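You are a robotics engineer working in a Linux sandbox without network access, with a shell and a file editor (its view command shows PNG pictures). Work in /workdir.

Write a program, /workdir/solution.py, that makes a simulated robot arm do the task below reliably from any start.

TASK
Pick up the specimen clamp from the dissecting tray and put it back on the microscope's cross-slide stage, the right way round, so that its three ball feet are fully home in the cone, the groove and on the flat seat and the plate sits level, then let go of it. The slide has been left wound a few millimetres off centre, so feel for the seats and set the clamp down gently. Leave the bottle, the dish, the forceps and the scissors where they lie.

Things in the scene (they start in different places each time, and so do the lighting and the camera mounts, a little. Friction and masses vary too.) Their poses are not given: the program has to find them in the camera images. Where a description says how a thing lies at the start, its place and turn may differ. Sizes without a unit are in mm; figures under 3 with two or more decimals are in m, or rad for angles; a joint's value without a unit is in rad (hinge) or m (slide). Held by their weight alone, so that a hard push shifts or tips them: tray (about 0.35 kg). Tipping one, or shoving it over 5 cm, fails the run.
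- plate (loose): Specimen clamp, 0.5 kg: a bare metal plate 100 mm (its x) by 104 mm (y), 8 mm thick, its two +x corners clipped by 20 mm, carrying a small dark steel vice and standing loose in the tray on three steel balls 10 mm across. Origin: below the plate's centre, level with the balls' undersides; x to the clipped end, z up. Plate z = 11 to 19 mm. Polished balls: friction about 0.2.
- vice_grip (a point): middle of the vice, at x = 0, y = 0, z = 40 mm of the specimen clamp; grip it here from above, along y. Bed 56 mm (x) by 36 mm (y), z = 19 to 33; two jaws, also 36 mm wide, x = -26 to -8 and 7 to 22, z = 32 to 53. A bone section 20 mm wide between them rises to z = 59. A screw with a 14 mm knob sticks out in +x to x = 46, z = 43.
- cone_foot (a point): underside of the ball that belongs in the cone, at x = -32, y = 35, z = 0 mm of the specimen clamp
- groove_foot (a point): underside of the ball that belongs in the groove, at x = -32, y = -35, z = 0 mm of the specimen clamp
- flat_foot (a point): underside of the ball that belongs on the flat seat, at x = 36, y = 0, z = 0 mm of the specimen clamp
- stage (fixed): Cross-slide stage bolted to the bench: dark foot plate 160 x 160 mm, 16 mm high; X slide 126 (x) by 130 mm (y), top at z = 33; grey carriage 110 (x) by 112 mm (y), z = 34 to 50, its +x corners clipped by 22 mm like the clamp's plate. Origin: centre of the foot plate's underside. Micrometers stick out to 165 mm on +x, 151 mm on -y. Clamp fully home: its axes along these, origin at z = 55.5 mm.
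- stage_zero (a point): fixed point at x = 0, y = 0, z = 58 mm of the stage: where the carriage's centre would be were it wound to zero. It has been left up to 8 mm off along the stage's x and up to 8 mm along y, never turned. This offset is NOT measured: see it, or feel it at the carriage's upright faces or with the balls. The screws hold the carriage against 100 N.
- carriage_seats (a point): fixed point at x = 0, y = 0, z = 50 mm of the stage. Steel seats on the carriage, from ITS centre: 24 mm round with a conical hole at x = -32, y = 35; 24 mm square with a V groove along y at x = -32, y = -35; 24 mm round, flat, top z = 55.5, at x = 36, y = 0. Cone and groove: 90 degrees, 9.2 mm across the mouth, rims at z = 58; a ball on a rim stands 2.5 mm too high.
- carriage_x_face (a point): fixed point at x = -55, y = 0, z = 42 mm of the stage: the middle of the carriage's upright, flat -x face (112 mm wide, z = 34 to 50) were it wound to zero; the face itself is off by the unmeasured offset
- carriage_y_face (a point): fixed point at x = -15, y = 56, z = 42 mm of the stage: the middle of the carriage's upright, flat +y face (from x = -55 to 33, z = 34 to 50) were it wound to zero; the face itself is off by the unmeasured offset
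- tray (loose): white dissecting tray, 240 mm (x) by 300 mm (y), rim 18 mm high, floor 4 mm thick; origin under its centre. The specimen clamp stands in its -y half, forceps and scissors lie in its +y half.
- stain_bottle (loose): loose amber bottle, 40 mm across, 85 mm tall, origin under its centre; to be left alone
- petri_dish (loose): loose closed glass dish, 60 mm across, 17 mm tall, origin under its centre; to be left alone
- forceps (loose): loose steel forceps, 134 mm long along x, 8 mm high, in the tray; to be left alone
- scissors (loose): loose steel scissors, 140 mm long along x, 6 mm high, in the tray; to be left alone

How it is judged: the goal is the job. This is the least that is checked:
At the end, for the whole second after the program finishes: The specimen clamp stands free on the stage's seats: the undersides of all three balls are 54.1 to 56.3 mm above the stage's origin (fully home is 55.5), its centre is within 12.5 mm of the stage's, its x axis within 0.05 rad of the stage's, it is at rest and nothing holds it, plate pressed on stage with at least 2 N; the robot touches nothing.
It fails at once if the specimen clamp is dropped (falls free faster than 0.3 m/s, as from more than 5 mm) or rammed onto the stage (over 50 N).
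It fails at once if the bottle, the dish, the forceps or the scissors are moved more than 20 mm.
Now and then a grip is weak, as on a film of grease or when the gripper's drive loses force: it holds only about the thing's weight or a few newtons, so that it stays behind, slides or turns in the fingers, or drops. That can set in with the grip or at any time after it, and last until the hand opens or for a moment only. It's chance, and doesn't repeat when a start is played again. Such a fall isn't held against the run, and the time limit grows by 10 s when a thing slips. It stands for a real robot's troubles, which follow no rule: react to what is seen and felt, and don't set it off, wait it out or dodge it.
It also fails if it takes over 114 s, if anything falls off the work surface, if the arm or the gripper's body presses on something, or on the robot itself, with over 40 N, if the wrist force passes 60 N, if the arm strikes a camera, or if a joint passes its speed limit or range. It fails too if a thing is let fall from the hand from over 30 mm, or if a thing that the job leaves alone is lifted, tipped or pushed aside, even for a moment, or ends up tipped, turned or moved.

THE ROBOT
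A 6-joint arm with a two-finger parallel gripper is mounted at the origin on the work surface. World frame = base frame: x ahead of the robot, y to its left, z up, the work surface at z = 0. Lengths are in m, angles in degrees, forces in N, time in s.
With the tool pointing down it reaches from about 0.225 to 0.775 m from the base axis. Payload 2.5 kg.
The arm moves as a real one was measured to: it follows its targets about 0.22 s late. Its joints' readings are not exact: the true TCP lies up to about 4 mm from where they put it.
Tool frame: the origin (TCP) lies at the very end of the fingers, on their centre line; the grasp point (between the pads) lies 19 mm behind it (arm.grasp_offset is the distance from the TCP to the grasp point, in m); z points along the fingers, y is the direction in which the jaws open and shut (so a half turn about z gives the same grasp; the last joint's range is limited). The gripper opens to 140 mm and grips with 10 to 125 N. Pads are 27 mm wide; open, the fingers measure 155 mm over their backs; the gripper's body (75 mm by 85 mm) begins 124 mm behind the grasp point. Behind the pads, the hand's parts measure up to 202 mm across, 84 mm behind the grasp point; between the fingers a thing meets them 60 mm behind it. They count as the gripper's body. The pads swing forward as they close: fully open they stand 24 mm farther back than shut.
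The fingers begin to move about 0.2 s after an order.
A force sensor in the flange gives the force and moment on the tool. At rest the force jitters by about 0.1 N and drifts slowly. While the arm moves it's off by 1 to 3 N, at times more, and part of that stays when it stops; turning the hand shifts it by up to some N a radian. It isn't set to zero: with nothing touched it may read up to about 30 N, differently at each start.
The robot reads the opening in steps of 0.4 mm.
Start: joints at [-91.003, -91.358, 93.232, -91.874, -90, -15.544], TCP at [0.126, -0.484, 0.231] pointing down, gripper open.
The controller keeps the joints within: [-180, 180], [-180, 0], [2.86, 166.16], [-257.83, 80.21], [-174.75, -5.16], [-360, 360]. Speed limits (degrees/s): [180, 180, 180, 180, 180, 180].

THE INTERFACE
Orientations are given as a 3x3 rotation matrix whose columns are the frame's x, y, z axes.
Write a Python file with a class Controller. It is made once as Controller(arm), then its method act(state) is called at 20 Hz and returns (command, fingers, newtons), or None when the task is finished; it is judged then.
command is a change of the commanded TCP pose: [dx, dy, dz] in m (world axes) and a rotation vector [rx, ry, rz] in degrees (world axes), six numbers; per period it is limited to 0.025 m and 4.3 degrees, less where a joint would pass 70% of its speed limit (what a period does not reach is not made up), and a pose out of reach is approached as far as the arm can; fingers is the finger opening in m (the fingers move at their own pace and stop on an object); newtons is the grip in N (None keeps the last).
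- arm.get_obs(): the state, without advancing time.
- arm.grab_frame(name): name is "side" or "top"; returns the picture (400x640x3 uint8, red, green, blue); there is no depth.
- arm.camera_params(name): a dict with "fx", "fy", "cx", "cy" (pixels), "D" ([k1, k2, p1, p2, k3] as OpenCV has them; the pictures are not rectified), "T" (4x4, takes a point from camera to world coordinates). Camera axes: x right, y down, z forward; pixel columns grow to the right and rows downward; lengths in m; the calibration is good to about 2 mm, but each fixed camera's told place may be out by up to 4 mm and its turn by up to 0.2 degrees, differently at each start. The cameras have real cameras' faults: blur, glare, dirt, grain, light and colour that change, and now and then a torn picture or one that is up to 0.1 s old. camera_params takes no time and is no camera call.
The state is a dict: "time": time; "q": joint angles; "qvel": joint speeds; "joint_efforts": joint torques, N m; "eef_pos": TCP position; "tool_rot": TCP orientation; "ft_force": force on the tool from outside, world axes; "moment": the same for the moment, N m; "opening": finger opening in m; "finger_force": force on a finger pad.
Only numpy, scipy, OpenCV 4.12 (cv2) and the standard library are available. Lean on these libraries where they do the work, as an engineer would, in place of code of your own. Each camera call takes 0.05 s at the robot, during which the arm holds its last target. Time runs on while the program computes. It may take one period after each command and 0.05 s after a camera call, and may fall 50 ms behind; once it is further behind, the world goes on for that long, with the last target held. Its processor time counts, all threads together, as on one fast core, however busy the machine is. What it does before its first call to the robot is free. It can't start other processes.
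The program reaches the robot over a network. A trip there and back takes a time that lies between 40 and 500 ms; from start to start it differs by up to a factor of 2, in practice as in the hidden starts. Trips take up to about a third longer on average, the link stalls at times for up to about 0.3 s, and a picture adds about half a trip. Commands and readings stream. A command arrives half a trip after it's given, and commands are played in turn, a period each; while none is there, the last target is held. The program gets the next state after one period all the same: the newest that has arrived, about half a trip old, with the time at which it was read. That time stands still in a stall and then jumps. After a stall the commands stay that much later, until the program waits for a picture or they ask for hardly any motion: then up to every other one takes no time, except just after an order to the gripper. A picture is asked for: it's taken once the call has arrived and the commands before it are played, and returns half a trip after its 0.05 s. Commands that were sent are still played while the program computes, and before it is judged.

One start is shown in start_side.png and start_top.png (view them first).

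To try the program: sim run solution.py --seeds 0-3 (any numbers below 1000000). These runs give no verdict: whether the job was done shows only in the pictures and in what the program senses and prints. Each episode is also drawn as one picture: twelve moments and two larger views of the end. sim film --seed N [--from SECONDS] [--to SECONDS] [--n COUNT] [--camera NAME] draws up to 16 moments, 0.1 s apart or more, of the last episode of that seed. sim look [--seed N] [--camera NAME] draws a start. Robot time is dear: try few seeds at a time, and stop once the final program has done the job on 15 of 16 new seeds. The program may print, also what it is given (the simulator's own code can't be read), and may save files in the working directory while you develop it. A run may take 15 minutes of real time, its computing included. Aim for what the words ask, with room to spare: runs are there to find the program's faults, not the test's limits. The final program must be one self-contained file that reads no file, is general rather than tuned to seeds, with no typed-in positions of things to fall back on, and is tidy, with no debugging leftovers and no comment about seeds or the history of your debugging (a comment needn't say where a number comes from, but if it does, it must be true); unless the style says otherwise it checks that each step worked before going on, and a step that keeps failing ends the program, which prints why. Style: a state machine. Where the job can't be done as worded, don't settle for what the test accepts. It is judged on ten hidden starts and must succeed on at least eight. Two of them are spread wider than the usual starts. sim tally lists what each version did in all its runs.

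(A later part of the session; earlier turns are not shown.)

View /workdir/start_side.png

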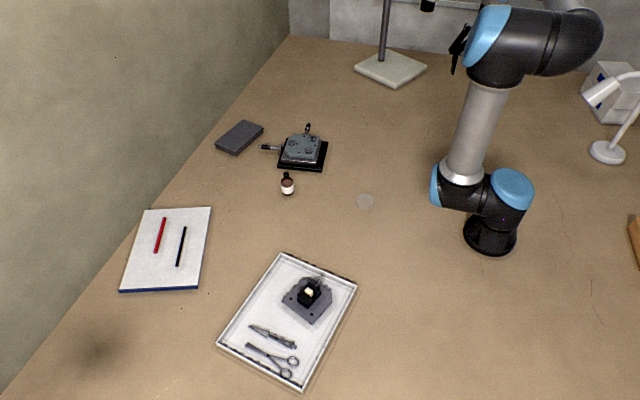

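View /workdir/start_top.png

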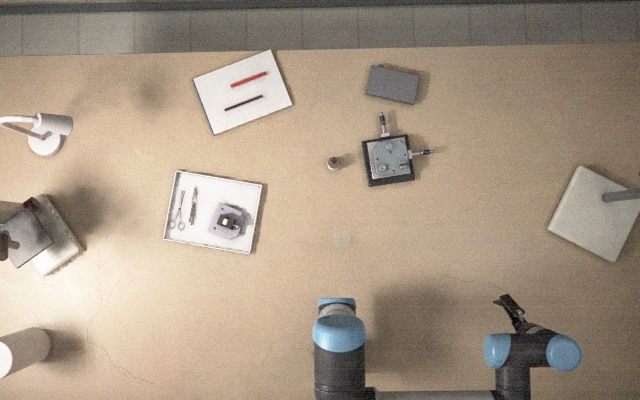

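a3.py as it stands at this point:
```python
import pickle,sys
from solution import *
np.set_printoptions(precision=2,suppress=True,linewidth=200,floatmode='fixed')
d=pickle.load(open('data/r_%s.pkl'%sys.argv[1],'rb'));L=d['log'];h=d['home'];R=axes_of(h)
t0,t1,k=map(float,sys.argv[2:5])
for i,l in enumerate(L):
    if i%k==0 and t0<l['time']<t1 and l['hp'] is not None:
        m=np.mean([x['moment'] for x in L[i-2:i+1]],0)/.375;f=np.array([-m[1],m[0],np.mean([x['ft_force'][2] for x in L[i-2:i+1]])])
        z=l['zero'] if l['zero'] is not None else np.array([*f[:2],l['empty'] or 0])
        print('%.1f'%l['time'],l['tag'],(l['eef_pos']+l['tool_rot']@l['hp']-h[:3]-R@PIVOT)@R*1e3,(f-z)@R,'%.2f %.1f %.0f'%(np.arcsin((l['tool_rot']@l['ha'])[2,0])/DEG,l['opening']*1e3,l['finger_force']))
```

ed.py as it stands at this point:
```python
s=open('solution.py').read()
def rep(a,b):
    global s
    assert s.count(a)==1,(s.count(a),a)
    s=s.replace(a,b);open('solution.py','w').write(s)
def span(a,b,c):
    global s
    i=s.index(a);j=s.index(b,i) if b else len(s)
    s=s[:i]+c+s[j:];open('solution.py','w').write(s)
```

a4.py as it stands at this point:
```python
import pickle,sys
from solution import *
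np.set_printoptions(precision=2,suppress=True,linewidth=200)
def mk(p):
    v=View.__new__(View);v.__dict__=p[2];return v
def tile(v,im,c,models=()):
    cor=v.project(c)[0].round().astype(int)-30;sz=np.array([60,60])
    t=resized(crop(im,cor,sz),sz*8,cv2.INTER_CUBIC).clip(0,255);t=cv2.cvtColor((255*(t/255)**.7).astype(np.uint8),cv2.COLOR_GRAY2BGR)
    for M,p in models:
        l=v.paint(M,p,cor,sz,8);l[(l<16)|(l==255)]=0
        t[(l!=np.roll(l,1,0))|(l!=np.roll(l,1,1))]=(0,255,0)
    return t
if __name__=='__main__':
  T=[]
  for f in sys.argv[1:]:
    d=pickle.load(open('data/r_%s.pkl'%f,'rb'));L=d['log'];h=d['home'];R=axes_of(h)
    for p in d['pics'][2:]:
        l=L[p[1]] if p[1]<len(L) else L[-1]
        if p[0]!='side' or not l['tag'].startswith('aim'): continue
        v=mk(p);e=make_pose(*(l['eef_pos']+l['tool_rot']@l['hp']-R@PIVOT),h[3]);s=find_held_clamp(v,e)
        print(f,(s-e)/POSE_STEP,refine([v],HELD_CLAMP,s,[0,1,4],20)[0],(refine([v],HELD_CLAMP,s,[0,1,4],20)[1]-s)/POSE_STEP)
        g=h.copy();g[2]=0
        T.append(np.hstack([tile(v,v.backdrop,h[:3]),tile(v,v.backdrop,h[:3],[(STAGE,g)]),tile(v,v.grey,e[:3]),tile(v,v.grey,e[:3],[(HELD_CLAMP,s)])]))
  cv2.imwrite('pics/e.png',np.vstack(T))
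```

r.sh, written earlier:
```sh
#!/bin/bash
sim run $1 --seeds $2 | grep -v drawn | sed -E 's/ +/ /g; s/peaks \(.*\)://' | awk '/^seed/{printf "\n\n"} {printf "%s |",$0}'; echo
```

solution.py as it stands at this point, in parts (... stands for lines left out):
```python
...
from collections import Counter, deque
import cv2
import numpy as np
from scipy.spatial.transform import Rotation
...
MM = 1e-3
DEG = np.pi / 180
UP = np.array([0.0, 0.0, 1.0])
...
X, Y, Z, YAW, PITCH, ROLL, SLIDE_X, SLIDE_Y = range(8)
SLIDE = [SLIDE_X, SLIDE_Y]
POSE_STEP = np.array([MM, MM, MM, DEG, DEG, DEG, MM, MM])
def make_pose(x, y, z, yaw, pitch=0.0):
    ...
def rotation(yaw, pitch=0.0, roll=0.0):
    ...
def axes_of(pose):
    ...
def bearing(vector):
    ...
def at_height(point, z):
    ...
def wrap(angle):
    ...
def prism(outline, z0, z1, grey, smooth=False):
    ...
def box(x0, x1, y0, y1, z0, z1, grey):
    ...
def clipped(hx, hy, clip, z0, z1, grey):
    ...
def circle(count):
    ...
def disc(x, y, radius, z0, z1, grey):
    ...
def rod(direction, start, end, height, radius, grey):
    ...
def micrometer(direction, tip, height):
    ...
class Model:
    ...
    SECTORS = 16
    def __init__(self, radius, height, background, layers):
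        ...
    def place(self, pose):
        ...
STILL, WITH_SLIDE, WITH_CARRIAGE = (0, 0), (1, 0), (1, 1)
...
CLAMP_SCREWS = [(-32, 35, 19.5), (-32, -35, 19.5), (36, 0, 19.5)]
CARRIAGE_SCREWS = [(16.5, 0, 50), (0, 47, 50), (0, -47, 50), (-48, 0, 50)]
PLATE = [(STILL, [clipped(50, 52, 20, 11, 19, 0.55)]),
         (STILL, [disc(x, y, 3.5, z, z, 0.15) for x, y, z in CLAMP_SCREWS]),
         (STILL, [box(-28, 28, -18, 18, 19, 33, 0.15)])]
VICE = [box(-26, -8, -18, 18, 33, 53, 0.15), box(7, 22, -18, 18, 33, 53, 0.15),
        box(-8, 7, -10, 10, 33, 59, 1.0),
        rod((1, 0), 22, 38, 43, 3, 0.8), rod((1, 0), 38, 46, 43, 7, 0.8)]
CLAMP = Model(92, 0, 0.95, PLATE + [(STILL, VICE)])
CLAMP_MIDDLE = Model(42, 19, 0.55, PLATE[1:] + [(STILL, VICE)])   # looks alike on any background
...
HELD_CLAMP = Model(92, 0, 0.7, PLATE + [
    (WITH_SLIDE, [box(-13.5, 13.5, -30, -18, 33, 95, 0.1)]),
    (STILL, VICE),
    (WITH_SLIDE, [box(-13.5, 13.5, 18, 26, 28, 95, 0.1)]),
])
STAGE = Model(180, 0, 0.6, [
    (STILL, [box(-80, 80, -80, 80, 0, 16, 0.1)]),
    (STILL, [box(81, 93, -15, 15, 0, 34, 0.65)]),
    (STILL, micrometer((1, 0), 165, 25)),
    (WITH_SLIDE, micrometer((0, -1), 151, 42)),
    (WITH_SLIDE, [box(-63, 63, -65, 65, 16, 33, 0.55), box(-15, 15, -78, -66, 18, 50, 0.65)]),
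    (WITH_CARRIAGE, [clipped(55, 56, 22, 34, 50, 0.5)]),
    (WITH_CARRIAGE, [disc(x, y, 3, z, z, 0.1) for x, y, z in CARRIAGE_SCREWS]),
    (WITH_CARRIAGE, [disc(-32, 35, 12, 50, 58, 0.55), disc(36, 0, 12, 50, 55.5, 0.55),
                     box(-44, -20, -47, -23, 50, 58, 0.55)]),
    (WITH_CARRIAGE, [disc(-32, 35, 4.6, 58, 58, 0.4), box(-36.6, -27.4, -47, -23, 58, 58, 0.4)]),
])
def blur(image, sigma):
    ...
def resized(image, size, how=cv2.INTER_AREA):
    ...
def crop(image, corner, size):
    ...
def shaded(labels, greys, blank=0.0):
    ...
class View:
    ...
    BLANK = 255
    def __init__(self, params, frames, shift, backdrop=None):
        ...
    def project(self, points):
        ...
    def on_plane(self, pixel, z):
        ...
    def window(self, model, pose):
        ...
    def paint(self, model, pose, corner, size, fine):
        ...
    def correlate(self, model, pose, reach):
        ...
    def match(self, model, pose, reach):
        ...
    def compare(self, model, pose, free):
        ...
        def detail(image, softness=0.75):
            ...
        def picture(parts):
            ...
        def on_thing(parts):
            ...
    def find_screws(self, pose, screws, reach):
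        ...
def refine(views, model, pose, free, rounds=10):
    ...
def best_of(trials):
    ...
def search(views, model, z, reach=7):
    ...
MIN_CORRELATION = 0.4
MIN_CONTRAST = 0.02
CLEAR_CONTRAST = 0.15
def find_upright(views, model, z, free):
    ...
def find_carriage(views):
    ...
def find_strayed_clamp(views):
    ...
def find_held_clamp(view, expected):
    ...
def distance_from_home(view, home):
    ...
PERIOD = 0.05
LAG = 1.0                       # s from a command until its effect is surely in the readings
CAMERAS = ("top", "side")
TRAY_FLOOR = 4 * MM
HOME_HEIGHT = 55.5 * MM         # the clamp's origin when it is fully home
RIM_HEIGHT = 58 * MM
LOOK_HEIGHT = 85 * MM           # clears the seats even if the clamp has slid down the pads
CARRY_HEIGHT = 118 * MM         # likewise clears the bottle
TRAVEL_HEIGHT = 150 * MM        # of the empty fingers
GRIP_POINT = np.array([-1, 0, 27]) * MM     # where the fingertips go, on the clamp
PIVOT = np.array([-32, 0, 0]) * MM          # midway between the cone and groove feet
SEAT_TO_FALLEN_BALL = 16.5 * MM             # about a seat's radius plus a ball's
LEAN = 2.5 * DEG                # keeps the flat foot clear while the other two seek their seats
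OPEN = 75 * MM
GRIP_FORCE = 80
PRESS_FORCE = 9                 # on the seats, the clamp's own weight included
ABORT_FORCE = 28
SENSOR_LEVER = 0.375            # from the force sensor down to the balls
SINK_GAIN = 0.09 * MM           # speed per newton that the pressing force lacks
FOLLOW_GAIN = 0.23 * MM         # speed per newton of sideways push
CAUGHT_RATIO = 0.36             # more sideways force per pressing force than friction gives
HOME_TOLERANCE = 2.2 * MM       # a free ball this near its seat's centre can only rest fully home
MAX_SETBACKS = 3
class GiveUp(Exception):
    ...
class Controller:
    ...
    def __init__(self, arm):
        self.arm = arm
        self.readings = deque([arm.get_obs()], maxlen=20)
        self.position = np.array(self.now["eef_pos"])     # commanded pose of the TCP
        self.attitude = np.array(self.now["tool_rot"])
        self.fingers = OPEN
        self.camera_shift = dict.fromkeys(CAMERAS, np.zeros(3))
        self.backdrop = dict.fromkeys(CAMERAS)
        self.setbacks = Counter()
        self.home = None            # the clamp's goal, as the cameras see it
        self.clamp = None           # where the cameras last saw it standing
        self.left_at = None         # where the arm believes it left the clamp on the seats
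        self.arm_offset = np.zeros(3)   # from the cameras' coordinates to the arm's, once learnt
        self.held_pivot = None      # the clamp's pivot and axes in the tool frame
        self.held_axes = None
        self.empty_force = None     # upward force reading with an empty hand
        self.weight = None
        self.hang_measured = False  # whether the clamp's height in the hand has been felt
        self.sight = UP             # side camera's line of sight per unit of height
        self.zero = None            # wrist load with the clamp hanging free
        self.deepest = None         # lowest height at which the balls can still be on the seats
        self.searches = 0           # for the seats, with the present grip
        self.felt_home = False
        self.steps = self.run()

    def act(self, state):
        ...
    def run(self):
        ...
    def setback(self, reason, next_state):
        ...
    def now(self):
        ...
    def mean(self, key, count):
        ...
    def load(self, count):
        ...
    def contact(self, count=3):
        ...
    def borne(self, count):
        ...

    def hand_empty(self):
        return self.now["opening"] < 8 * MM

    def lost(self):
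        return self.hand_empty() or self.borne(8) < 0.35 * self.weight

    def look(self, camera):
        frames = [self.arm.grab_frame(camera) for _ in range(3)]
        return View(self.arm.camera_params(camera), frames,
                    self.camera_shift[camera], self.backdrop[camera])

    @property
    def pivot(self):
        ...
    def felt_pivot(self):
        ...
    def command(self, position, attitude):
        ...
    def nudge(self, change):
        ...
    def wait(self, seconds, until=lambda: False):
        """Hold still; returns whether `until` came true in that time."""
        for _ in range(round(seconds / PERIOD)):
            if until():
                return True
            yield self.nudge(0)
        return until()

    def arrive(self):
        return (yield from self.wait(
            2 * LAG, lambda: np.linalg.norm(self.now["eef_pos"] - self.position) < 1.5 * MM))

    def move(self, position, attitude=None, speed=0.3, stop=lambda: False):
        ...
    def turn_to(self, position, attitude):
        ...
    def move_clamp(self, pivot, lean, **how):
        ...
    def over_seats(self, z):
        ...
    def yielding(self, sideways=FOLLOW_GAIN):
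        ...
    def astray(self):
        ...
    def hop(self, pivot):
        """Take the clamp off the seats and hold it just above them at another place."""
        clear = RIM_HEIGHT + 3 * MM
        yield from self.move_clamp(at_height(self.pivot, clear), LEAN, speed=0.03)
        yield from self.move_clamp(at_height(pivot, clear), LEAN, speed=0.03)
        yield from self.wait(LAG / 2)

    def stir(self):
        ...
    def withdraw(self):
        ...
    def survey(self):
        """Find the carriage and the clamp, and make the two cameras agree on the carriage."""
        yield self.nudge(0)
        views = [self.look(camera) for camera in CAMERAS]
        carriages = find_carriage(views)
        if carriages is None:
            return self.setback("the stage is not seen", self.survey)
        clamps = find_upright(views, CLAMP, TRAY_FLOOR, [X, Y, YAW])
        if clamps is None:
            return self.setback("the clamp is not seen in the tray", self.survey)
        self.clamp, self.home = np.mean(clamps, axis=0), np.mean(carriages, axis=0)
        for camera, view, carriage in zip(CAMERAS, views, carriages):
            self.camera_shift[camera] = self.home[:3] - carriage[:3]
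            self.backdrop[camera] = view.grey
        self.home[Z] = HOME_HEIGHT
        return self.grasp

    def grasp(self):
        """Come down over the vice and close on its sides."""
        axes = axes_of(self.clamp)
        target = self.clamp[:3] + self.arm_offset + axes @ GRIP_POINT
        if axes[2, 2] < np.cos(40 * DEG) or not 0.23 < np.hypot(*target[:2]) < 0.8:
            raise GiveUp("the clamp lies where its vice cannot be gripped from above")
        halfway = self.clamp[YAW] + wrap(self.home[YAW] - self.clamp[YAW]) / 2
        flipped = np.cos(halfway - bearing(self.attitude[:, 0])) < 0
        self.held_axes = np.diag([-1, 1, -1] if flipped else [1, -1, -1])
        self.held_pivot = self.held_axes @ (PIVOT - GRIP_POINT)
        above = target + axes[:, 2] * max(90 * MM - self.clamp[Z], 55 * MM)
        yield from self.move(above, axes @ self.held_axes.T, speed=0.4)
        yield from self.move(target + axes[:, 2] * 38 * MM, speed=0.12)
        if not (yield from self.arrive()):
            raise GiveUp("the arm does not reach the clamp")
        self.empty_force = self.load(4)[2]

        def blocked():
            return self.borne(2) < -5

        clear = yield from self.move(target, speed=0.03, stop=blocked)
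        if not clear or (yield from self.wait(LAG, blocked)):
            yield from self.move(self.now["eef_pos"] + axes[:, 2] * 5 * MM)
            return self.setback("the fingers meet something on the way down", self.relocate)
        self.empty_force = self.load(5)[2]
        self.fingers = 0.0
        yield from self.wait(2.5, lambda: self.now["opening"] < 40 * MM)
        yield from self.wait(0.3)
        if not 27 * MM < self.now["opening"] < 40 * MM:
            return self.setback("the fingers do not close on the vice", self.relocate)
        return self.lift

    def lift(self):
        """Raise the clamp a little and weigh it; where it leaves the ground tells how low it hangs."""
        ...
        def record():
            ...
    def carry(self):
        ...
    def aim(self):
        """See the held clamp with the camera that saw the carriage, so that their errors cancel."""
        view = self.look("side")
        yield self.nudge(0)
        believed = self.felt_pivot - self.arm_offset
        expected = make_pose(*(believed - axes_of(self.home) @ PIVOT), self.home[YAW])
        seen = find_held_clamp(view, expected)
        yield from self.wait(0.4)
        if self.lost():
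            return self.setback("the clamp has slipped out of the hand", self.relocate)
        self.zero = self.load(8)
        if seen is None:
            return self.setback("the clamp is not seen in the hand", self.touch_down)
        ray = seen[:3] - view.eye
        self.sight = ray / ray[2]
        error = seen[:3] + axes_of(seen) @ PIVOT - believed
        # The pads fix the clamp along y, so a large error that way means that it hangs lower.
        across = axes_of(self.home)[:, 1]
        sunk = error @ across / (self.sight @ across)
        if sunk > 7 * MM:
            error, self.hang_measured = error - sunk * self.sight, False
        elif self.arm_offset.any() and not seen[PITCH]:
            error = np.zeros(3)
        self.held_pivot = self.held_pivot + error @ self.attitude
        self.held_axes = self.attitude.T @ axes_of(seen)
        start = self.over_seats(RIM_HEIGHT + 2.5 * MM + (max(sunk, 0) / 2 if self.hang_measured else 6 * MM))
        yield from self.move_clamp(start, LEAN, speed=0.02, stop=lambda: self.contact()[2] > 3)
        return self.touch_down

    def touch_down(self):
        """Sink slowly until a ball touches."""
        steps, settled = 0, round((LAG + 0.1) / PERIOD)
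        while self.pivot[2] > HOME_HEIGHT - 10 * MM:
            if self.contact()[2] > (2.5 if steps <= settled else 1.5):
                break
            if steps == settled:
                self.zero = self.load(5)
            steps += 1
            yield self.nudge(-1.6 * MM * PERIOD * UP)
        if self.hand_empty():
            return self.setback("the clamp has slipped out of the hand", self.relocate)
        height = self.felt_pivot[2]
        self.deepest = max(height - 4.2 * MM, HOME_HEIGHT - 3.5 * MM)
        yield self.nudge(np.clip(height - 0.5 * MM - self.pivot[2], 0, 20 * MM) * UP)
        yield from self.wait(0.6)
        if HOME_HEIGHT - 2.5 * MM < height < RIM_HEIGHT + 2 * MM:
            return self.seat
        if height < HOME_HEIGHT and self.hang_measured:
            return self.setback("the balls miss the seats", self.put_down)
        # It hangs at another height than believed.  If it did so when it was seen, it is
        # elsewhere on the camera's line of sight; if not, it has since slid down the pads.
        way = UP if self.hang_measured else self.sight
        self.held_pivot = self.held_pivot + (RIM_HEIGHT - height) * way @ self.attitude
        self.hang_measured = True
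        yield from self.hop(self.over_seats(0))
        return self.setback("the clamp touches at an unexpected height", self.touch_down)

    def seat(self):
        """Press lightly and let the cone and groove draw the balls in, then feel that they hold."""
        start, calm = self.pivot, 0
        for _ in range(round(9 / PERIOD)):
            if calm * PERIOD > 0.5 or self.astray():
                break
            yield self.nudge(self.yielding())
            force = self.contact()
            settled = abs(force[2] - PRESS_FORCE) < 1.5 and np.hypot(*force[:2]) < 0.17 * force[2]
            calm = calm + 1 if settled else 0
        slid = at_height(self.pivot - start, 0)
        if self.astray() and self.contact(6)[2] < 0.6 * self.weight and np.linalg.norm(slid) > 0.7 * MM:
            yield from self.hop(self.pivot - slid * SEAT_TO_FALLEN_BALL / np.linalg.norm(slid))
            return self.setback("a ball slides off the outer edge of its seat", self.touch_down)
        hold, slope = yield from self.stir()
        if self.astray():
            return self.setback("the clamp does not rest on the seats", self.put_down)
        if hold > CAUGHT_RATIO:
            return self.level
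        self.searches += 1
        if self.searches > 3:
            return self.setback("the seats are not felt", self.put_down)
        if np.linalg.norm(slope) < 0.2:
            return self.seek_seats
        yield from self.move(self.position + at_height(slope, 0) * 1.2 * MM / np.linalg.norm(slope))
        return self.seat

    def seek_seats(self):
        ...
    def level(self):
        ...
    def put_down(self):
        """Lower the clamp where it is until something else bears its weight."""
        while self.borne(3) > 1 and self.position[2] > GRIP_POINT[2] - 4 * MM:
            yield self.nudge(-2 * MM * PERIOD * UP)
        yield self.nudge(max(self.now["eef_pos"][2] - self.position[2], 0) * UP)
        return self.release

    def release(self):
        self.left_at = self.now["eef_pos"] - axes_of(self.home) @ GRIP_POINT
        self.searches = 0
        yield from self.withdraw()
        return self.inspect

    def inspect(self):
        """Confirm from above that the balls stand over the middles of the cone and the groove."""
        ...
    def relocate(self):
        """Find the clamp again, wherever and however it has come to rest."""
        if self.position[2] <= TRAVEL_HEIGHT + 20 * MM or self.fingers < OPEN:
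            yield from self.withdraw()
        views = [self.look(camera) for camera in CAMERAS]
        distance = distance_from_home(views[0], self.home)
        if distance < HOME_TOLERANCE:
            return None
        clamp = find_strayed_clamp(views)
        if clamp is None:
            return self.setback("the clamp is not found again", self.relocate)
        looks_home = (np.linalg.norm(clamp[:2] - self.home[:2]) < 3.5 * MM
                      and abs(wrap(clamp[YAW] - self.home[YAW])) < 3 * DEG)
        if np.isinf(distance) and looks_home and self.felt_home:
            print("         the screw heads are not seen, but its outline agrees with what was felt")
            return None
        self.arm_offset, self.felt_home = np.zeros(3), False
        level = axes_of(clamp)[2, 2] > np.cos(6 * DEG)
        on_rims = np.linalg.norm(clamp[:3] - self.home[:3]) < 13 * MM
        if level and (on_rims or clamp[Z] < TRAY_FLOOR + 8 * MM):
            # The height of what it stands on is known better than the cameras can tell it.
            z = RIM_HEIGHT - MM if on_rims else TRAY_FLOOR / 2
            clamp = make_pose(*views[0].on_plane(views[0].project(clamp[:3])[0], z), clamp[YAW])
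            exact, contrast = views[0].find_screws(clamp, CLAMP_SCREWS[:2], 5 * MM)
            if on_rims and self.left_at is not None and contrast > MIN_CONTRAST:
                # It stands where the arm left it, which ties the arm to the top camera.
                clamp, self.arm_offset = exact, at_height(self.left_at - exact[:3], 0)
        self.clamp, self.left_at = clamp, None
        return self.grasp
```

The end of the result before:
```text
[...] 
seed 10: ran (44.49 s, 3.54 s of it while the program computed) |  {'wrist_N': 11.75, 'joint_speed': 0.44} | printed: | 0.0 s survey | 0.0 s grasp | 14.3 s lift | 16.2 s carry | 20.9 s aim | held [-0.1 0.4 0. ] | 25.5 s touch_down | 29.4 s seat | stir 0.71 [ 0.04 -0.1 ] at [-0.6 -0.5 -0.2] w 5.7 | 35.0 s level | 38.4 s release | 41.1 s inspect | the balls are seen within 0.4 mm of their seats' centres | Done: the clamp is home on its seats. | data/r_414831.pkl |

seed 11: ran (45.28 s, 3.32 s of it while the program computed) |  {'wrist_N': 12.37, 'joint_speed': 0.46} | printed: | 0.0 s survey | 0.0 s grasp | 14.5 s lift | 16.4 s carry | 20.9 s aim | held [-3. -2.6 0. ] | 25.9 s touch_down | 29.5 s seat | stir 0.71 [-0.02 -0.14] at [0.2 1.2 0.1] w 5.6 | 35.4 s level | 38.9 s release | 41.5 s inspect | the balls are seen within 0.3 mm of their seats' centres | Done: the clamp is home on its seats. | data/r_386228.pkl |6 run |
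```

```bash
cd /workdir; python3 a3.py 410173 14.5 33 4; python3 a3.py 376513 34 39.5 5; sim tally
```

```text
14.5 grasp/wait [ 59.98 480.17 -51.46] [0.00 0.00 0.37] 0.00 74.9 0
14.7 grasp/wait [ 59.98 480.17 -51.49] [0.00 0.00 0.10] -0.00 74.9 0
14.9 grasp/wait [ 59.99 480.17 -51.50] [ 0.00  0.00 -0.00] 0.00 74.9 0
15.1 grasp/wait [ 59.99 480.17 -51.50] [ 0.00  0.00 -0.08] -0.00 74.9 0
15.3 grasp/wait [ 59.99 480.17 -51.50] [ 0.00  0.00 -0.05] -0.00 63.0 0
15.5 grasp/wait [ 60.50 480.24 -51.00] [0.00 0.00 6.32] 0.02 32.3 79
15.7 grasp/wait [ 60.51 480.24 -51.00] [0.00 0.00 3.67] 0.02 32.3 79
15.9 lift/move [ 60.51 480.24 -51.00] [0.00 0.00 3.63] 0.02 32.3 79
16.1 lift/move [ 60.50 480.24 -51.01] [0.00 0.00 3.62] 0.02 32.3 79
16.3 lift/move [ 60.50 480.24 -50.98] [0.00 0.00 3.56] 0.02 32.3 79
16.5 lift/move [ 59.93 480.16 -50.68] [ 0.00  0.00 -1.42] -0.00 32.3 79
16.7 lift/wait [ 59.50 480.12 -49.58] [ 0.00  0.00 -5.63] -0.02 32.3 79
16.9 lift/wait [ 59.52 480.12 -46.63] [ 0.00  0.00 -5.74] -0.02 32.3 79
17.1 lift/wait [ 59.54 480.12 -44.72] [ 0.00  0.00 -5.80] -0.02 32.3 79
17.3 lift/wait [ 59.52 480.12 -44.20] [ 0.00  0.00 -5.91] -0.02 32.3 79
17.5 lift/wait [ 59.51 480.12 -44.11] [ 0.00  0.00 -5.99] -0.02 32.3 79
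17.6 carry/move [ 59.52 480.12 -44.91] [ 0.00  0.00 -6.05] -0.02 32.3 79
17.9 carry/move [ 59.51 480.12 -44.91] [ 0.00  0.00 -6.16] -0.02 32.3 79
18.1 carry/move [ 59.44 480.11 -44.74] [ 0.00  0.00 -6.25] -0.02 32.3 79
18.3 carry/move [ 59.38 480.10 -38.58] [ 0.00  0.00 -6.86] -0.03 32.3 79
18.5 carry/move [ 59.52 480.12 -24.20] [ 0.00  0.00 -6.14] -0.03 32.3 79
18.7 carry/move_clamp [ 59.77 480.14   4.39] [ 0.00  0.00 -7.94] -0.02 31.5 86
18.9 carry/move_clamp [ 59.93 480.17  31.39] [ 0.00  0.00 -5.71] -0.02 31.5 86
19.1 carry/move_clamp [ 59.91 480.16  52.48] [ 0.00  0.00 -4.90] -0.01 31.5 86
19.3 carry/move_clamp [ 60.08 478.21  60.19] [ 0.00  0.00 -5.63] -0.02 31.5 86
19.5 carry/move_clamp [ 62.29 465.30  61.60] [ 0.00  0.00 -5.09] -0.03 31.5 86
19.7 carry/move_clamp [ 66.27 438.66  61.85] [ 0.00  0.00 -4.53] -0.04 31.5 86
19.9 carry/move_clamp [ 70.62 395.23  61.90] [ 0.00  0.00 -5.14] -0.05 31.5 86
20.1 carry/move_clamp [ 72.52 342.38  61.91] [ 0.00  0.00 -5.16] -0.06 31.5 86
20.3 carry/move_clamp [ 70.88 289.90  61.92] [ 0.00  0.00 -5.24] -0.07 31.5 86
20.5 carry/move_clamp [ 63.25 218.98  61.92] [ 0.00  0.00 -5.43] -0.08 31.5 86
20.7 carry/move_clamp [ 53.83 167.40  61.92] [ 0.00  0.00 -5.40] -0.08 31.5 86
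20.9 carry/move_clamp [ 38.32 106.08  61.92] [ 0.00  0.00 -5.39] -0.08 31.5 86
21.1 carry/move_clamp [21.92 55.76 61.92] [ 0.00  0.00 -5.46] -0.08 31.5 86
21.3 carry/move_clamp [ 9.24 22.74 61.92] [ 0.00  0.00 -5.26] -0.07 31.5 86
21.5 carry/move_clamp [ 3.17  8.24 61.92] [ 0.00  0.00 -5.51] -0.07 31.5 86
21.7 carry/arrive [ 0.26  1.29 59.49] [ 0.00  0.00 -5.16] -0.05 31.5 86
21.9 carry/arrive [-0.16  0.33 48.16] [ 0.00  0.00 -4.66] -0.06 31.5 86
22.1 carry/arrive [-0.33  0.27 35.72] [ 0.00  0.00 -5.44] -0.08 31.5 86
24.3 aim [-0.34  0.24 28.94] [ 0.00  0.00 -5.22] -0.07 31.5 86
25.3 aim/wait [-0.33  0.25 28.94] [ 0.00  0.00 -5.04] -0.07 31.5 86
25.5 aim/wait [-0.34  0.24 28.93] [ 0.00  0.00 -5.06] -0.07 31.5 86
25.7 aim/move_clamp [-3.33 -1.31 28.94] [-0.04  0.03 -0.00] -0.07 31.5 86
25.9 aim/move_clamp [-3.33 -1.32 28.94] [-0.01  0.02 -0.19] -0.07 31.5 86
26.1 aim/move_clamp [-3.33 -1.31 28.93] [0.01 0.02 0.22] -0.07 31.5 86
26.3 aim/move_clamp [-3.22 -1.27 28.16] [0.01 0.00 0.05] 0.02 31.5 86
26.5 aim/move_clamp [-3.10 -1.17 26.85] [-0.04  0.02  0.20] 0.14 31.5 86
26.7 aim/move_clamp [-2.84 -1.08 25.03] [-0.07  0.01  0.13] 0.34 31.5 86
26.9 aim/move_clamp [-2.45 -0.87 21.76] [-0.13 -0.00  0.20] 0.67 31.5 86
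27.1 aim/move_clamp [-1.97 -0.59 17.63] [-0.21  0.01  0.38] 1.08 31.5 86
27.3 touch_down [-1.50 -0.35 13.73] [-0.26 -0.01  0.03] 1.48 31.5 86
27.5 touch_down [-1.07 -0.10 10.11] [-0.36  0.01  0.25] 1.85 31.5 86
27.7 touch_down [-0.70  0.11  6.93] [-0.38  0.01  0.31] 2.17 31.5 86
27.9 touch_down [-0.35  0.17  5.30] [-1.10  0.64  3.61] 2.39 31.5 86
28.1 touch_down/wait [-0.10  0.14  4.94] [-2.32  1.90  9.27] 2.48 31.5 87
28.3 touch_down/wait [0.02 0.11 4.73] [-2.90  2.58 12.31] 2.51 31.5 87
28.5 touch_down/wait [0.05 0.10 4.69] [-3.18  2.86 13.48] 2.52 31.5 87
28.7 touch_down/hop [-0.03  0.14  2.11] [-2.31  2.14 10.07] 2.50 31.5 87
28.9 touch_down/hop [-0.04  0.14  2.15] [-2.10  1.97  9.51] 2.50 31.5 87
29.1 touch_down/hop [-0.05  0.15  2.16] [-2.08  1.94  9.11] 2.50 31.5 87
29.3 touch_down/hop [-0.21  0.23  2.59] [-1.39  1.21  5.35] 2.47 31.5 86
29.5 touch_down/hop [-0.37  0.26  3.95] [-0.43  0.03 -0.02] 2.43 31.5 86
29.7 touch_down/hop [-0.34  0.24  4.76] [-0.45  0.02 -0.12] 2.44 31.5 86
29.9 touch_down/hop [-0.38  0.26  4.90] [-0.41 -0.00 -0.26] 2.43 31.5 86
30.1 touch_down [-0.38  0.26  4.92] [-0.43 -0.00 -0.22] 2.43 31.5 86
30.3 touch_down [-0.38  0.26  4.92] [-0.46  0.02 -0.31] 2.43 31.5 86
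30.5 touch_down [-0.37  0.26  4.92] [-0.41 -0.00 -0.14] 2.43 31.5 86
30.7 touch_down [-0.38  0.26  4.77] [-0.43  0.00 -0.06] 2.43 31.5 86
30.9 touch_down [-0.38  0.27  4.42] [-0.45  0.01 -0.25] 2.43 31.5 86
31.1 touch_down [-0.38  0.26  4.17] [-0.02  0.01 -0.05] 2.43 31.5 86
31.3 touch_down [-0.38  0.26  3.81] [0.04 0.03 0.12] 2.43 31.5 86
31.5 touch_down [-0.38  0.27  3.50] [0.01 0.00 0.03] 2.43 31.5 86
31.7 touch_down [-0.38  0.26  3.16] [-0.01  0.01  0.26] 2.43 31.5 86
31.9 touch_down [-0.36  0.26  2.93] [-0.00  0.13  0.60] 2.43 31.5 86
32.1 touch_down [-0.27  0.24  2.71] [-0.20  0.48  2.20] 2.45 31.5 86
32.3 touch_down/wait [-0.21  0.22  2.55] [-0.55  0.90  4.20] 2.46 31.5 86
32.5 touch_down/wait [-0.16  0.21  2.40] [-0.95  1.28  5.91] 2.47 31.5 86
32.7 touch_down/wait [-0.11  0.19  2.29] [-1.27  1.67  7.53] 2.49 31.5 87
32.9 seat [-0.11  0.19  2.28] [-1.33  1.72  7.61] 2.49 31.5 87
34.1 seat/stir [0.30 0.60 0.54] [ 0.42 -0.58  7.70] 2.53 32.3 79
34.4 level [0.37 0.56 0.50] [-1.01  0.20  8.90] 2.52 32.3 79
34.6 level [0.37 0.55 0.49] [-1.21  0.30  9.04] 2.51 32.3 79
34.9 level [0.37 0.55 0.49] [-1.22  0.26  8.88] 2.49 32.3 79
35.1 level [0.33 0.58 0.47] [-1.48  0.39  8.74] 2.31 32.3 80
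35.3 level [0.33 0.57 0.47] [-1.43  0.33  8.77] 2.04 32.3 80
35.6 level [0.32 0.56 0.46] [-1.39  0.27  8.81] 1.74 32.3 80
35.8 level [0.32 0.55 0.46] [-1.34  0.20  8.47] 1.50 32.3 79
36.1 level [0.32 0.55 0.46] [-1.34  0.15  8.31] 1.19 32.3 79
36.4 level [0.31 0.54 0.45] [-1.33  0.11  8.50] 0.93 32.3 79
36.6 level [0.30 0.54 0.45] [-1.31  0.06  8.48] 0.65 32.3 79
36.8 level [0.29 0.54 0.44] [-1.33  0.03  8.39] 0.40 32.3 79
37.1 level [0.28 0.54 0.43] [-1.36 -0.00  8.37] 0.11 32.3 79
37.4 level [0.27 0.53 0.43] [-1.34 -0.04  8.22] -0.16 32.3 79
37.6 level [0.26 0.53 0.43] [-1.38 -0.07  8.17] -0.44 32.3 79
37.9 level [0.23 0.53 0.47] [-2.02 -0.01  9.19] -0.72 32.3 80
38.1 level/move_clamp [0.20 0.52 0.54] [-3.09  0.09 11.05] -0.97 32.3 80
38.3 level/move_clamp [0.19 0.50 0.64] [-4.24  0.16 13.43] -1.24 32.3 80
38.6 release/withdraw [0.33 0.46 0.70] [-3.83  0.14 13.93] -1.26 32.3 80
38.9 release/withdraw [0.31 0.49 0.54] [-1.83 -0.25 10.17] -0.82 32.3 80
39.1 release/withdraw [0.30 0.59 0.32] [ 0.54 -0.00  4.77] -0.64 60.7 0
39.4 release/withdraw [0.31 0.59 0.32] [ 0.55 -0.05  4.97] -0.62 74.9 0
version 1, grab.py: 12 runs, on seeds 0-11; peak wrist force 0 N, highest fall 0 mm, largest shift of a thing to be left alone 0 mm
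version 2, exp.py: 2 runs, on seeds 0-1; peak wrist force 8 N, highest fall 0 mm, largest shift of a thing to be left alone 1 mm
version 3, dev.py: 4 runs, on seeds 2-5; peak wrist force 24 N, highest fall 0 mm, largest shift of a thing to be left alone 0 mm
version 4, dev.py: 7 runs, on seeds 3,6-11; peak wrist force 13 N, highest fall 0 mm, largest shift of a thing to be left alone 0 mm
The program as it stands hasn't run.
```

```bash
cd /workdir; python3 - <<'E'
from ed import *
rep("        self.weight = None\n","        self.weight = None\n        self.squeeze = None         # finger force when the grip was last checked\n")
rep("    def look(self, camera):",'''    def grip_changed(self):
        """Whether the finger force has stepped since the last check, as it does after a slip."""
        before, self.squeeze = self.squeeze, self.mean("finger_force", 4)
        return abs(self.squeeze - before) > 3

    def look(self, camera):''')
rep('''self.relocate)
        return self.lift
''','''self.relocate)
        self.squeeze = self.now["finger_force"]
        if self.squeeze < GRIP_FORCE / 3:
            return self.setback("the grip is weak", self.relocate)
        return self.lift
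''')
rep('''        self.zero = self.load(8)
''','''        self.zero = self.load(8)
        if self.grip_changed():
            self.hang_measured = False
''')
rep('''        if HOME_HEIGHT - 2.5 * MM < height < RIM_HEIGHT + 2 * MM:''','''        if HOME_HEIGHT - 2.5 * MM < height < RIM_HEIGHT + 1.5 * MM:''')
rep("way = UP if self.hang_measured else self.sight","way = UP if self.grip_changed() else self.sight")
rep('''        yield from self.hop(self.over_seats(0))
        return self.setback("the clamp touches at an unexpected height", self.touch_down)''','''        came_up = yield from self.hop(self.over_seats(0))
        return self.setback("the clamp touches at an unexpected height",
                            self.touch_down if came_up else self.put_down)''')
rep('''            yield from self.hop(self.pivot - slid * SEAT_TO_FALLEN_BALL / np.linalg.norm(slid))
            return self.setback("a ball slides off the outer edge of its seat", self.touch_down)''','''            came_up = yield from self.hop(self.pivot - slid * SEAT_TO_FALLEN_BALL / np.linalg.norm(slid))
            return self.setback("a ball slides off the outer edge of its seat",
                                self.touch_down if came_up else self.put_down)''')
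rep('just above them at another place."""','just above another place; returns whether it came up."""')
rep('''        yield from self.wait(LAG / 2)
''','''        yield from self.wait(LAG / 2)
        return (yield from self.wait(LAG, lambda: self.contact()[2] < 2))
''')
rep("self.position) < 1.5 * MM))","self.position) < 2 * MM))")
rep('''        yield from self.withdraw()
        return self.inspect''','''        yield from self.withdraw()
        on_stage = np.linalg.norm(self.left_at - self.home[:3]) < 40 * MM
        return self.inspect if on_stage else self.relocate''')
rep('''    def release(self):
''','''    def release(self):
        """Let go of the standing clamp and clear the view."""
''')
rep('''        yield self.nudge(0)
        views = [self.look(camera) for camera in CAMERAS]
        carriages''','''        views = [self.look(camera) for camera in CAMERAS]
        yield self.nudge(0)
        carriages''')
rep('''        distance = distance_from_home(views[0], self.home)
''','''        yield self.nudge(0)
        distance = distance_from_home(views[0], self.home)
''')
E
cat > inj.py <<'E'

_done=[]
_fh2=find_held_clamp
def find_held_clamp(v,e):
    p=_fh2(v,e)
    if MODE[0]=='aim' and not _done:
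        _done.append(1);p[:3]+=axes_of(e)@np.array(MODE[1])*MM
    return p
_carry=_Base.carry
def carry(s):
    if MODE[0]=='aim' or _done: return (yield from _carry(s))
    _done.append(1)
    if MODE[0]=='tray':
        d=at_height(s.home[:3]-s.position,0);d[0]=0;p=s.position+d/np.linalg.norm(d)*MODE[1]*MM
        yield from s.move(at_height(s.position,.056));yield from s.move(at_height(p,.056),speed=.1)
    else:
        p=s.home[:3]+axes_of(s.home)@np.array(MODE[1])*MM
        yield from s.move(at_height(s.position,.146))
        yield from s.move(at_height(p,.146),rotation(s.home[3]+MODE[2]*DEG)@s.held_axes.T);yield from s.move(at_height(p,.089),speed=.08)
    yield from s.wait(.6)
    return s.put_down
_Base.carry=carry
E
i=0;for m in "('aim',(4,-5,0))" "('aim',(2,10,0))" "('stage',(-5,5,0),0)" "('stage',(-4,14,0),20)" "('tray',62)"; do (cat solution.py devtail.py; echo "MODE=$m"; cat inj.py) > inj$i.py; ./r.sh inj$i.py $((12+i))-$((12+i)); i=$((i+1)); done
```

```text


seed 12: ran (63.48 s, 3.37 s of it while the program computed) |  {'wrist_N': 12.4, 'joint_speed': 0.39} | printed: | 0.0 s survey | 4.4 s grasp | 15.7 s lift | 17.6 s carry | 22.8 s aim | held [ 5.3 -0.1 0. ] | 28.1 s touch_down | 30.5 s seat | stir 0.21 [0.07 0.05] at [-0.6 0.9 2.4] w 7.1 | 35.4 s seek_seats | 43.6 s seat | stir 0.64 [-0.04 -0.1 ] at [ 4.9 -4. 0.1] w 7.1 | 52.3 s level | 56.2 s release | 59.3 s inspect | the balls are seen within 0.6 mm of their seats' centres | Done: the clamp is home on its seats. | data/r_398817.pkl |1 run |


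seed 13: ran (83.97 s, 3.33 s of it while the program computed) |  {'wrist_N': 12.92, 'joint_speed': 0.34} | printed: | 0.0 s survey | 3.7 s grasp | 14.6 s lift | 16.4 s carry | 22.0 s aim | held [ 4. -5.2 0. ] | 26.9 s touch_down | 30.7 s seat | stir 0.22 [0.05 0.07] at [-0.3 0.7 2.6] w 6.0 | 35.7 s seek_seats | 43.0 s seat | a ball slides off the outer edge of its seat | 51.4 s touch_down | 54.1 s seat | stir 0.19 [0.07 0.05] at [-2.7 8.6 2.6] w 6.0 | 58.7 s seek_seats | 62.7 s seat | stir 0.66 [-0.02 -0.1 ] at [3.6 8. 0.3] w 6.0 | 73.3 s level | 77.4 s release | 80.3 s inspect | the balls are seen within 0.4 mm of their seats' centres | Done: the clamp is home on its seats. | data/r_412492.pkl |1 run |


seed 14: ran (73.23 s, 6.04 s of it while the program computed) |  {'wrist_N': 13.15, 'joint_speed': 0.27} | printed: | 0.0 s survey | 4.7 s grasp | 16.9 s lift | 18.7 s carry | 24.1 s put_down | 26.6 s release | 29.4 s inspect | the clamp is not seen to be home | 32.0 s relocate | 36.8 s grasp | 45.5 s lift | 47.3 s carry | 48.6 s aim | held [ 0.7 -1.5 0. ] | 53.9 s touch_down | 58.1 s seat | stir 0.68 [-0.03 -0.12] at [ 1.1 -0. -1.1] w 6.7 | 64.4 s level | 66.0 s release | 68.9 s inspect | the balls are seen within 0.6 mm of their seats' centres | Done: the clamp is home on its seats. | data/r_409624.pkl |1 run |


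seed 15: ran (90.56 s, 7.76 s of it while the program computed) |  {'wrist_N': 13.86, 'joint_speed': 0.31} | printed: | 0.0 s survey | 2.8 s grasp | the grip is weak | 14.1 s relocate | 22.2 s grasp | 32.7 s lift | 34.5 s carry | 39.7 s put_down | 43.1 s release | 45.7 s inspect | the clamp is not seen to be home | 47.2 s relocate | 50.2 s grasp | 58.1 s lift | 60.0 s carry | 61.2 s aim | held [ 0.4 -2.2 0. ] | 65.2 s touch_down | 71.5 s seat | stir 0.71 [ 0.01 -0.11] at [ 2.1 -1.7 0.4] w 5.9 | 80.8 s level | 84.9 s release | 87.4 s inspect | the balls are seen within 0.8 mm of their seats' centres | Done: the clamp is home on its seats. | data/r_384497.pkl |1 run |


seed 16: ran (96.36 s, 6.9 s of it while the program computed) |  {'wrist_N': 10.15, 'joint_speed': 0.49} | printed: | 0.0 s survey | 3.3 s grasp | 15.0 s lift | 16.8 s carry | 18.8 s put_down | 29.9 s release | 34.5 s relocate | 38.1 s grasp | 49.0 s lift | 50.8 s carry | 55.4 s aim | held [ -2.7 -14.2 0. ] | 60.3 s touch_down | 64.7 s seat | stir 0.22 [0.06 0.06] at [-0.2 0.5 -1.1] w 5.4 | 70.3 s seek_seats | 78.2 s seat | stir 0.40 [-0.01 -0.13] at [ 1.8 -5.6 -1.9] w 5.4 | 84.5 s level | 90.0 s release | 93.0 s inspect | the balls are seen within 1.0 mm of their seats' centres | Done: the clamp is home on its seats. | data/r_390552.pkl |1 run |
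```

```bash
cd /workdir; python3 a3.py 384497 13.4 15.2 2; echo; python3 a3.py 409624 64 67.5 4; echo; python3 a3.py 390552 47.5 51 6; python3 a3.py 390552 76 91 8; python3 a4.py 390552
```

View /workdir/pics/e.png

```text
13.5 grasp/wait [-96.71 584.29 -51.50] [0.00 0.00 0.14] 0.00 74.9 0
13.6 grasp/wait [-96.71 584.28 -51.50] [0.00 0.00 0.21] 0.00 74.9 0
13.7 grasp/wait [-96.71 584.28 -51.50] [0.00 0.00 0.01] 0.00 65.0 0
13.8 grasp/wait [-96.46 584.06 -51.42] [0.00 0.00 4.28] 0.02 34.3 29
13.9 grasp/wait [-96.28 584.75 -50.98] [0.00 0.00 7.41] 0.09 32.3 80
14.0 grasp/wait [-96.27 584.75 -50.99] [0.00 0.00 4.48] 0.09 32.3 80
14.1 grasp/wait [-96.56 584.43 -51.33] [0.00 0.00 0.97] 0.03 35.5 13
14.2 relocate/withdraw [-96.60 584.41 -51.38] [0.00 0.00 0.42] 0.02 35.5 11
14.3 relocate/withdraw [-96.61 584.41 -51.39] [0.00 0.00 0.25] 0.02 35.5 11
14.4 relocate/withdraw [-96.60 584.41 -51.39] [0.00 0.00 0.40] 0.02 35.5 11
14.5 relocate/withdraw [-96.60 584.41 -51.39] [0.00 0.00 0.30] 0.02 35.5 11
14.6 relocate/withdraw [-96.60 584.41 -51.39] [0.00 0.00 0.61] 0.02 35.5 11
14.7 relocate/withdraw [-96.71 584.29 -51.49] [ 0.00  0.00 -0.18] 0.00 53.6 0
14.8 relocate/withdraw [-96.72 584.28 -51.50] [ 0.00  0.00 -0.22] 0.00 73.7 0
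14.9 relocate/withdraw [-96.72 584.28 -51.50] [ 0.00  0.00 -0.40] -0.00 74.9 0
15.0 relocate/withdraw [-96.72 584.28 -51.50] [ 0.00  0.00 -0.46] -0.00 74.9 0
15.1 relocate/withdraw [-96.71 584.29 -51.50] [ 0.00  0.00 -0.29] 0.00 74.9 0
15.2 relocate/withdraw [-96.71 584.28 -51.50] [ 0.00  0.00 -0.43] 0.00 74.9 0

64.1 seat/stir [ 2.02  2.24 -0.98] [-1.64 -5.00  6.17] 2.49 32.3 79
64.2 seat/stir [ 1.87  2.05 -1.03] [ 0.31 -2.57  7.18] 2.52 32.3 79
64.5 level [ 1.92  1.84 -1.13] [-0.77 -0.23  8.41] 2.50 32.3 80
64.7 level [ 1.94  1.79 -1.15] [-1.25  0.45  8.72] 2.49 32.3 80
64.9 level [ 1.94  1.79 -1.15] [-1.33  0.54  8.83] 2.49 32.3 80
65.1 level [ 1.94  1.80 -1.15] [-1.37  0.56  8.67] 2.47 32.3 80
65.3 level [ 1.93  1.80 -1.14] [-1.41  0.76  8.99] 2.37 32.3 80
65.5 level [ 1.89  1.82 -1.13] [-1.90  1.24  9.80] 2.19 32.3 80
65.7 level/move_clamp [ 1.84  1.80 -1.06] [-2.44  1.68 11.15] 1.95 32.3 80
65.9 level/move_clamp [ 1.80  1.77 -0.97] [-3.02  2.15 12.88] 1.73 32.3 80
66.0 level/move_clamp [ 1.79  1.73 -0.89] [-3.38  2.47 13.89] 1.57 32.3 80
66.3 release/withdraw [ 1.87  1.59 -0.73] [-3.27  2.32 15.37] 1.34 32.3 80
66.5 release/withdraw [ 1.93  1.52 -0.75] [-2.69  1.50 14.15] 1.48 32.3 80
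66.7 release/withdraw [ 1.96  1.58 -0.95] [-1.54  0.22 10.62] 1.95 32.3 80
66.9 release/withdraw [ 1.97  1.92 -1.34] [-0.62 -0.22  5.84] 2.15 46.1 0
67.1 release/withdraw [ 2.06  1.90 -1.32] [ 0.25 -0.01  5.89] 2.20 74.9 0
67.2 release/withdraw [ 2.07  1.90 -1.32] [ 0.27 -0.03  5.79] 2.21 74.9 0
67.5 release/withdraw [ 2.07  1.90 -1.33] [ 0.23 -0.03  5.79] 2.21 74.9 0

47.7 grasp/wait [-139.18  455.33  -53.45] [0.00 0.00 0.39] 0.00 74.9 0
48.0 grasp/wait [-139.17  455.33  -53.50] [0.00 0.00 0.00] 0.00 74.9 0
48.3 grasp/wait [-139.17  455.33  -53.50] [0.00 0.00 0.25] 0.00 74.9 0
48.6 grasp/wait [-139.17  455.34  -53.49] [ 0.00  0.00 -0.05] -0.00 61.1 0
48.9 grasp/wait [-138.75  455.63  -52.94] [0.00 0.00 4.92] -0.05 32.7 79
49.2 lift/move [-138.74  455.62  -52.94] [0.00 0.00 5.13] -0.05 32.7 79
49.4 lift/move [-138.74  455.62  -52.93] [0.00 0.00 4.84] -0.05 32.7 79
49.8 lift/move [-139.52  455.17  -52.16] [ 0.00  0.00 -4.41] 0.03 32.7 79
50.1 lift/wait [-139.52  455.17  -48.59] [ 0.00  0.00 -5.23] 0.03 32.7 79
50.4 lift/wait [-139.50  455.17  -46.26] [ 0.00  0.00 -5.14] 0.03 32.7 79
50.7 lift/wait [-139.52  455.16  -45.97] [ 0.00  0.00 -5.48] 0.03 32.7 79
51.0 carry/carry [-139.52  455.16  -46.64] [ 0.00  0.00 -5.34] 0.03 32.7 79
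76.0 seek_seats [-2.38 -4.81 -0.73] [ 0.17  0.90 10.16] 2.59 32.7 79
76.4 seek_seats [-0.58 -5.65 -1.04] [-0.25  0.81  7.37] 2.54 32.7 79
76.8 seek_seats/move_clamp [ 1.57 -5.73 -1.44] [ 0.13 -0.33  2.62] 2.48 32.7 79
77.2 seek_seats/move_clamp [ 2.96 -5.09 -1.59] [-6.08 -1.91  5.56] 2.38 32.7 79
77.6 seek_seats/wait [ 2.10 -5.26 -1.44] [-2.43 -0.03  4.75] 2.46 32.7 79
78.0 seek_seats/wait [ 1.47 -5.71 -1.41] [0.92 0.25 2.84] 2.50 32.7 79
78.4 seat [ 1.45 -5.72 -1.40] [1.10 0.28 2.82] 2.51 32.7 79
78.8 seat [ 1.46 -5.71 -1.42] [0.99 0.26 2.83] 2.51 32.7 79
79.2 seat [ 1.57 -5.68 -1.57] [0.38 0.38 4.19] 2.51 32.7 79
79.6 seat [ 1.68 -5.70 -1.69] [-0.27  0.39  5.32] 2.51 32.7 79
80.0 seat [ 1.75 -5.71 -1.80] [-0.71  0.26  6.15] 2.52 32.7 79
80.4 seat [ 1.80 -5.71 -1.86] [-0.93  0.10  7.03] 2.52 32.7 79
80.8 seat [ 1.82 -5.72 -1.90] [-1.00  0.04  7.58] 2.53 32.7 79
81.2 seat/stir [ 1.83 -5.72 -1.93] [-0.94 -0.01  8.18] 2.54 32.7 79
81.6 seat/stir [ 1.84 -5.72 -1.95] [-1.01 -0.05  8.23] 2.54 32.7 79
82.0 seat/stir [ 1.99 -5.47 -1.99] [-2.30 -2.81  8.24] 2.51 32.7 79
82.4 seat/stir [ 1.35 -5.18 -1.64] [ 3.51 -2.61  7.05] 2.64 32.7 79
82.8 seat/stir [ 1.10 -6.36 -1.80] [3.19 1.64 7.35] 2.62 32.7 79
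83.2 seat/stir [ 2.10 -6.80 -2.23] [-3.46  1.46  7.81] 2.47 32.7 79
83.6 seat/stir [ 2.49 -5.76 -2.18] [-6.21 -3.70  8.97] 2.43 32.7 79
84.0 seat/stir [ 1.84 -5.11 -1.78] [ 0.19 -3.86  8.24] 2.57 32.7 79
84.4 seat/stir [ 1.81 -5.54 -1.91] [0.23 0.42 8.20] 2.56 32.7 79
84.8 level [ 1.85 -5.62 -1.95] [-0.66  0.61  8.14] 2.55 32.7 79
85.2 level [ 1.80 -5.60 -1.98] [-0.88  0.64  8.08] 2.37 32.7 79
85.6 level [ 1.77 -5.62 -2.01] [-0.94  0.54  7.84] 1.95 32.7 79
86.0 level [ 1.74 -5.64 -2.04] [-1.01  0.30  7.89] 1.51 32.7 79
86.4 level [ 1.71 -5.66 -2.06] [-1.06  0.21  7.43] 1.07 32.7 79
86.8 level [ 1.68 -5.67 -2.08] [-1.19  0.02  7.26] 0.63 32.7 79
87.2 level [ 1.64 -5.69 -2.11] [-1.29 -0.06  6.77] 0.17 32.7 79
87.6 level [ 1.60 -5.70 -2.13] [-1.43 -0.16  7.10] -0.27 32.7 79
88.0 level [ 1.57 -5.71 -2.15] [-1.59 -0.29  6.89] -0.71 32.7 79
88.4 level [ 1.52 -5.72 -2.18] [-1.74 -0.39  6.86] -1.15 32.7 79
88.8 level [ 1.49 -5.73 -2.20] [-1.84 -0.41  6.39] -1.61 32.7 79
89.2 level [ 1.46 -5.73 -2.21] [-2.01 -0.47  6.43] -2.06 32.7 79
89.6 level/move_clamp [ 1.39 -5.73 -2.05] [-3.55 -0.20  8.53] -2.50 32.7 79
90.0 release/withdraw [ 1.43 -5.75 -1.82] [-4.86 -0.03 11.63] -2.89 32.7 79
90.4 release/withdraw [ 1.50 -5.77 -2.03] [-2.60 -0.63  8.04] -2.40 32.7 79
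90.8 release/withdraw [ 1.63 -5.62 -2.34] [ 0.45 -0.02  3.58] -2.18 74.9 0
390552 [ -2.72 -14.16  -0.     0.     0.     0.     4.6    0.  ] 0.696947559420999 [-0.6   0.12  0.    0.    0.64  0.    0.    0.  ]
```

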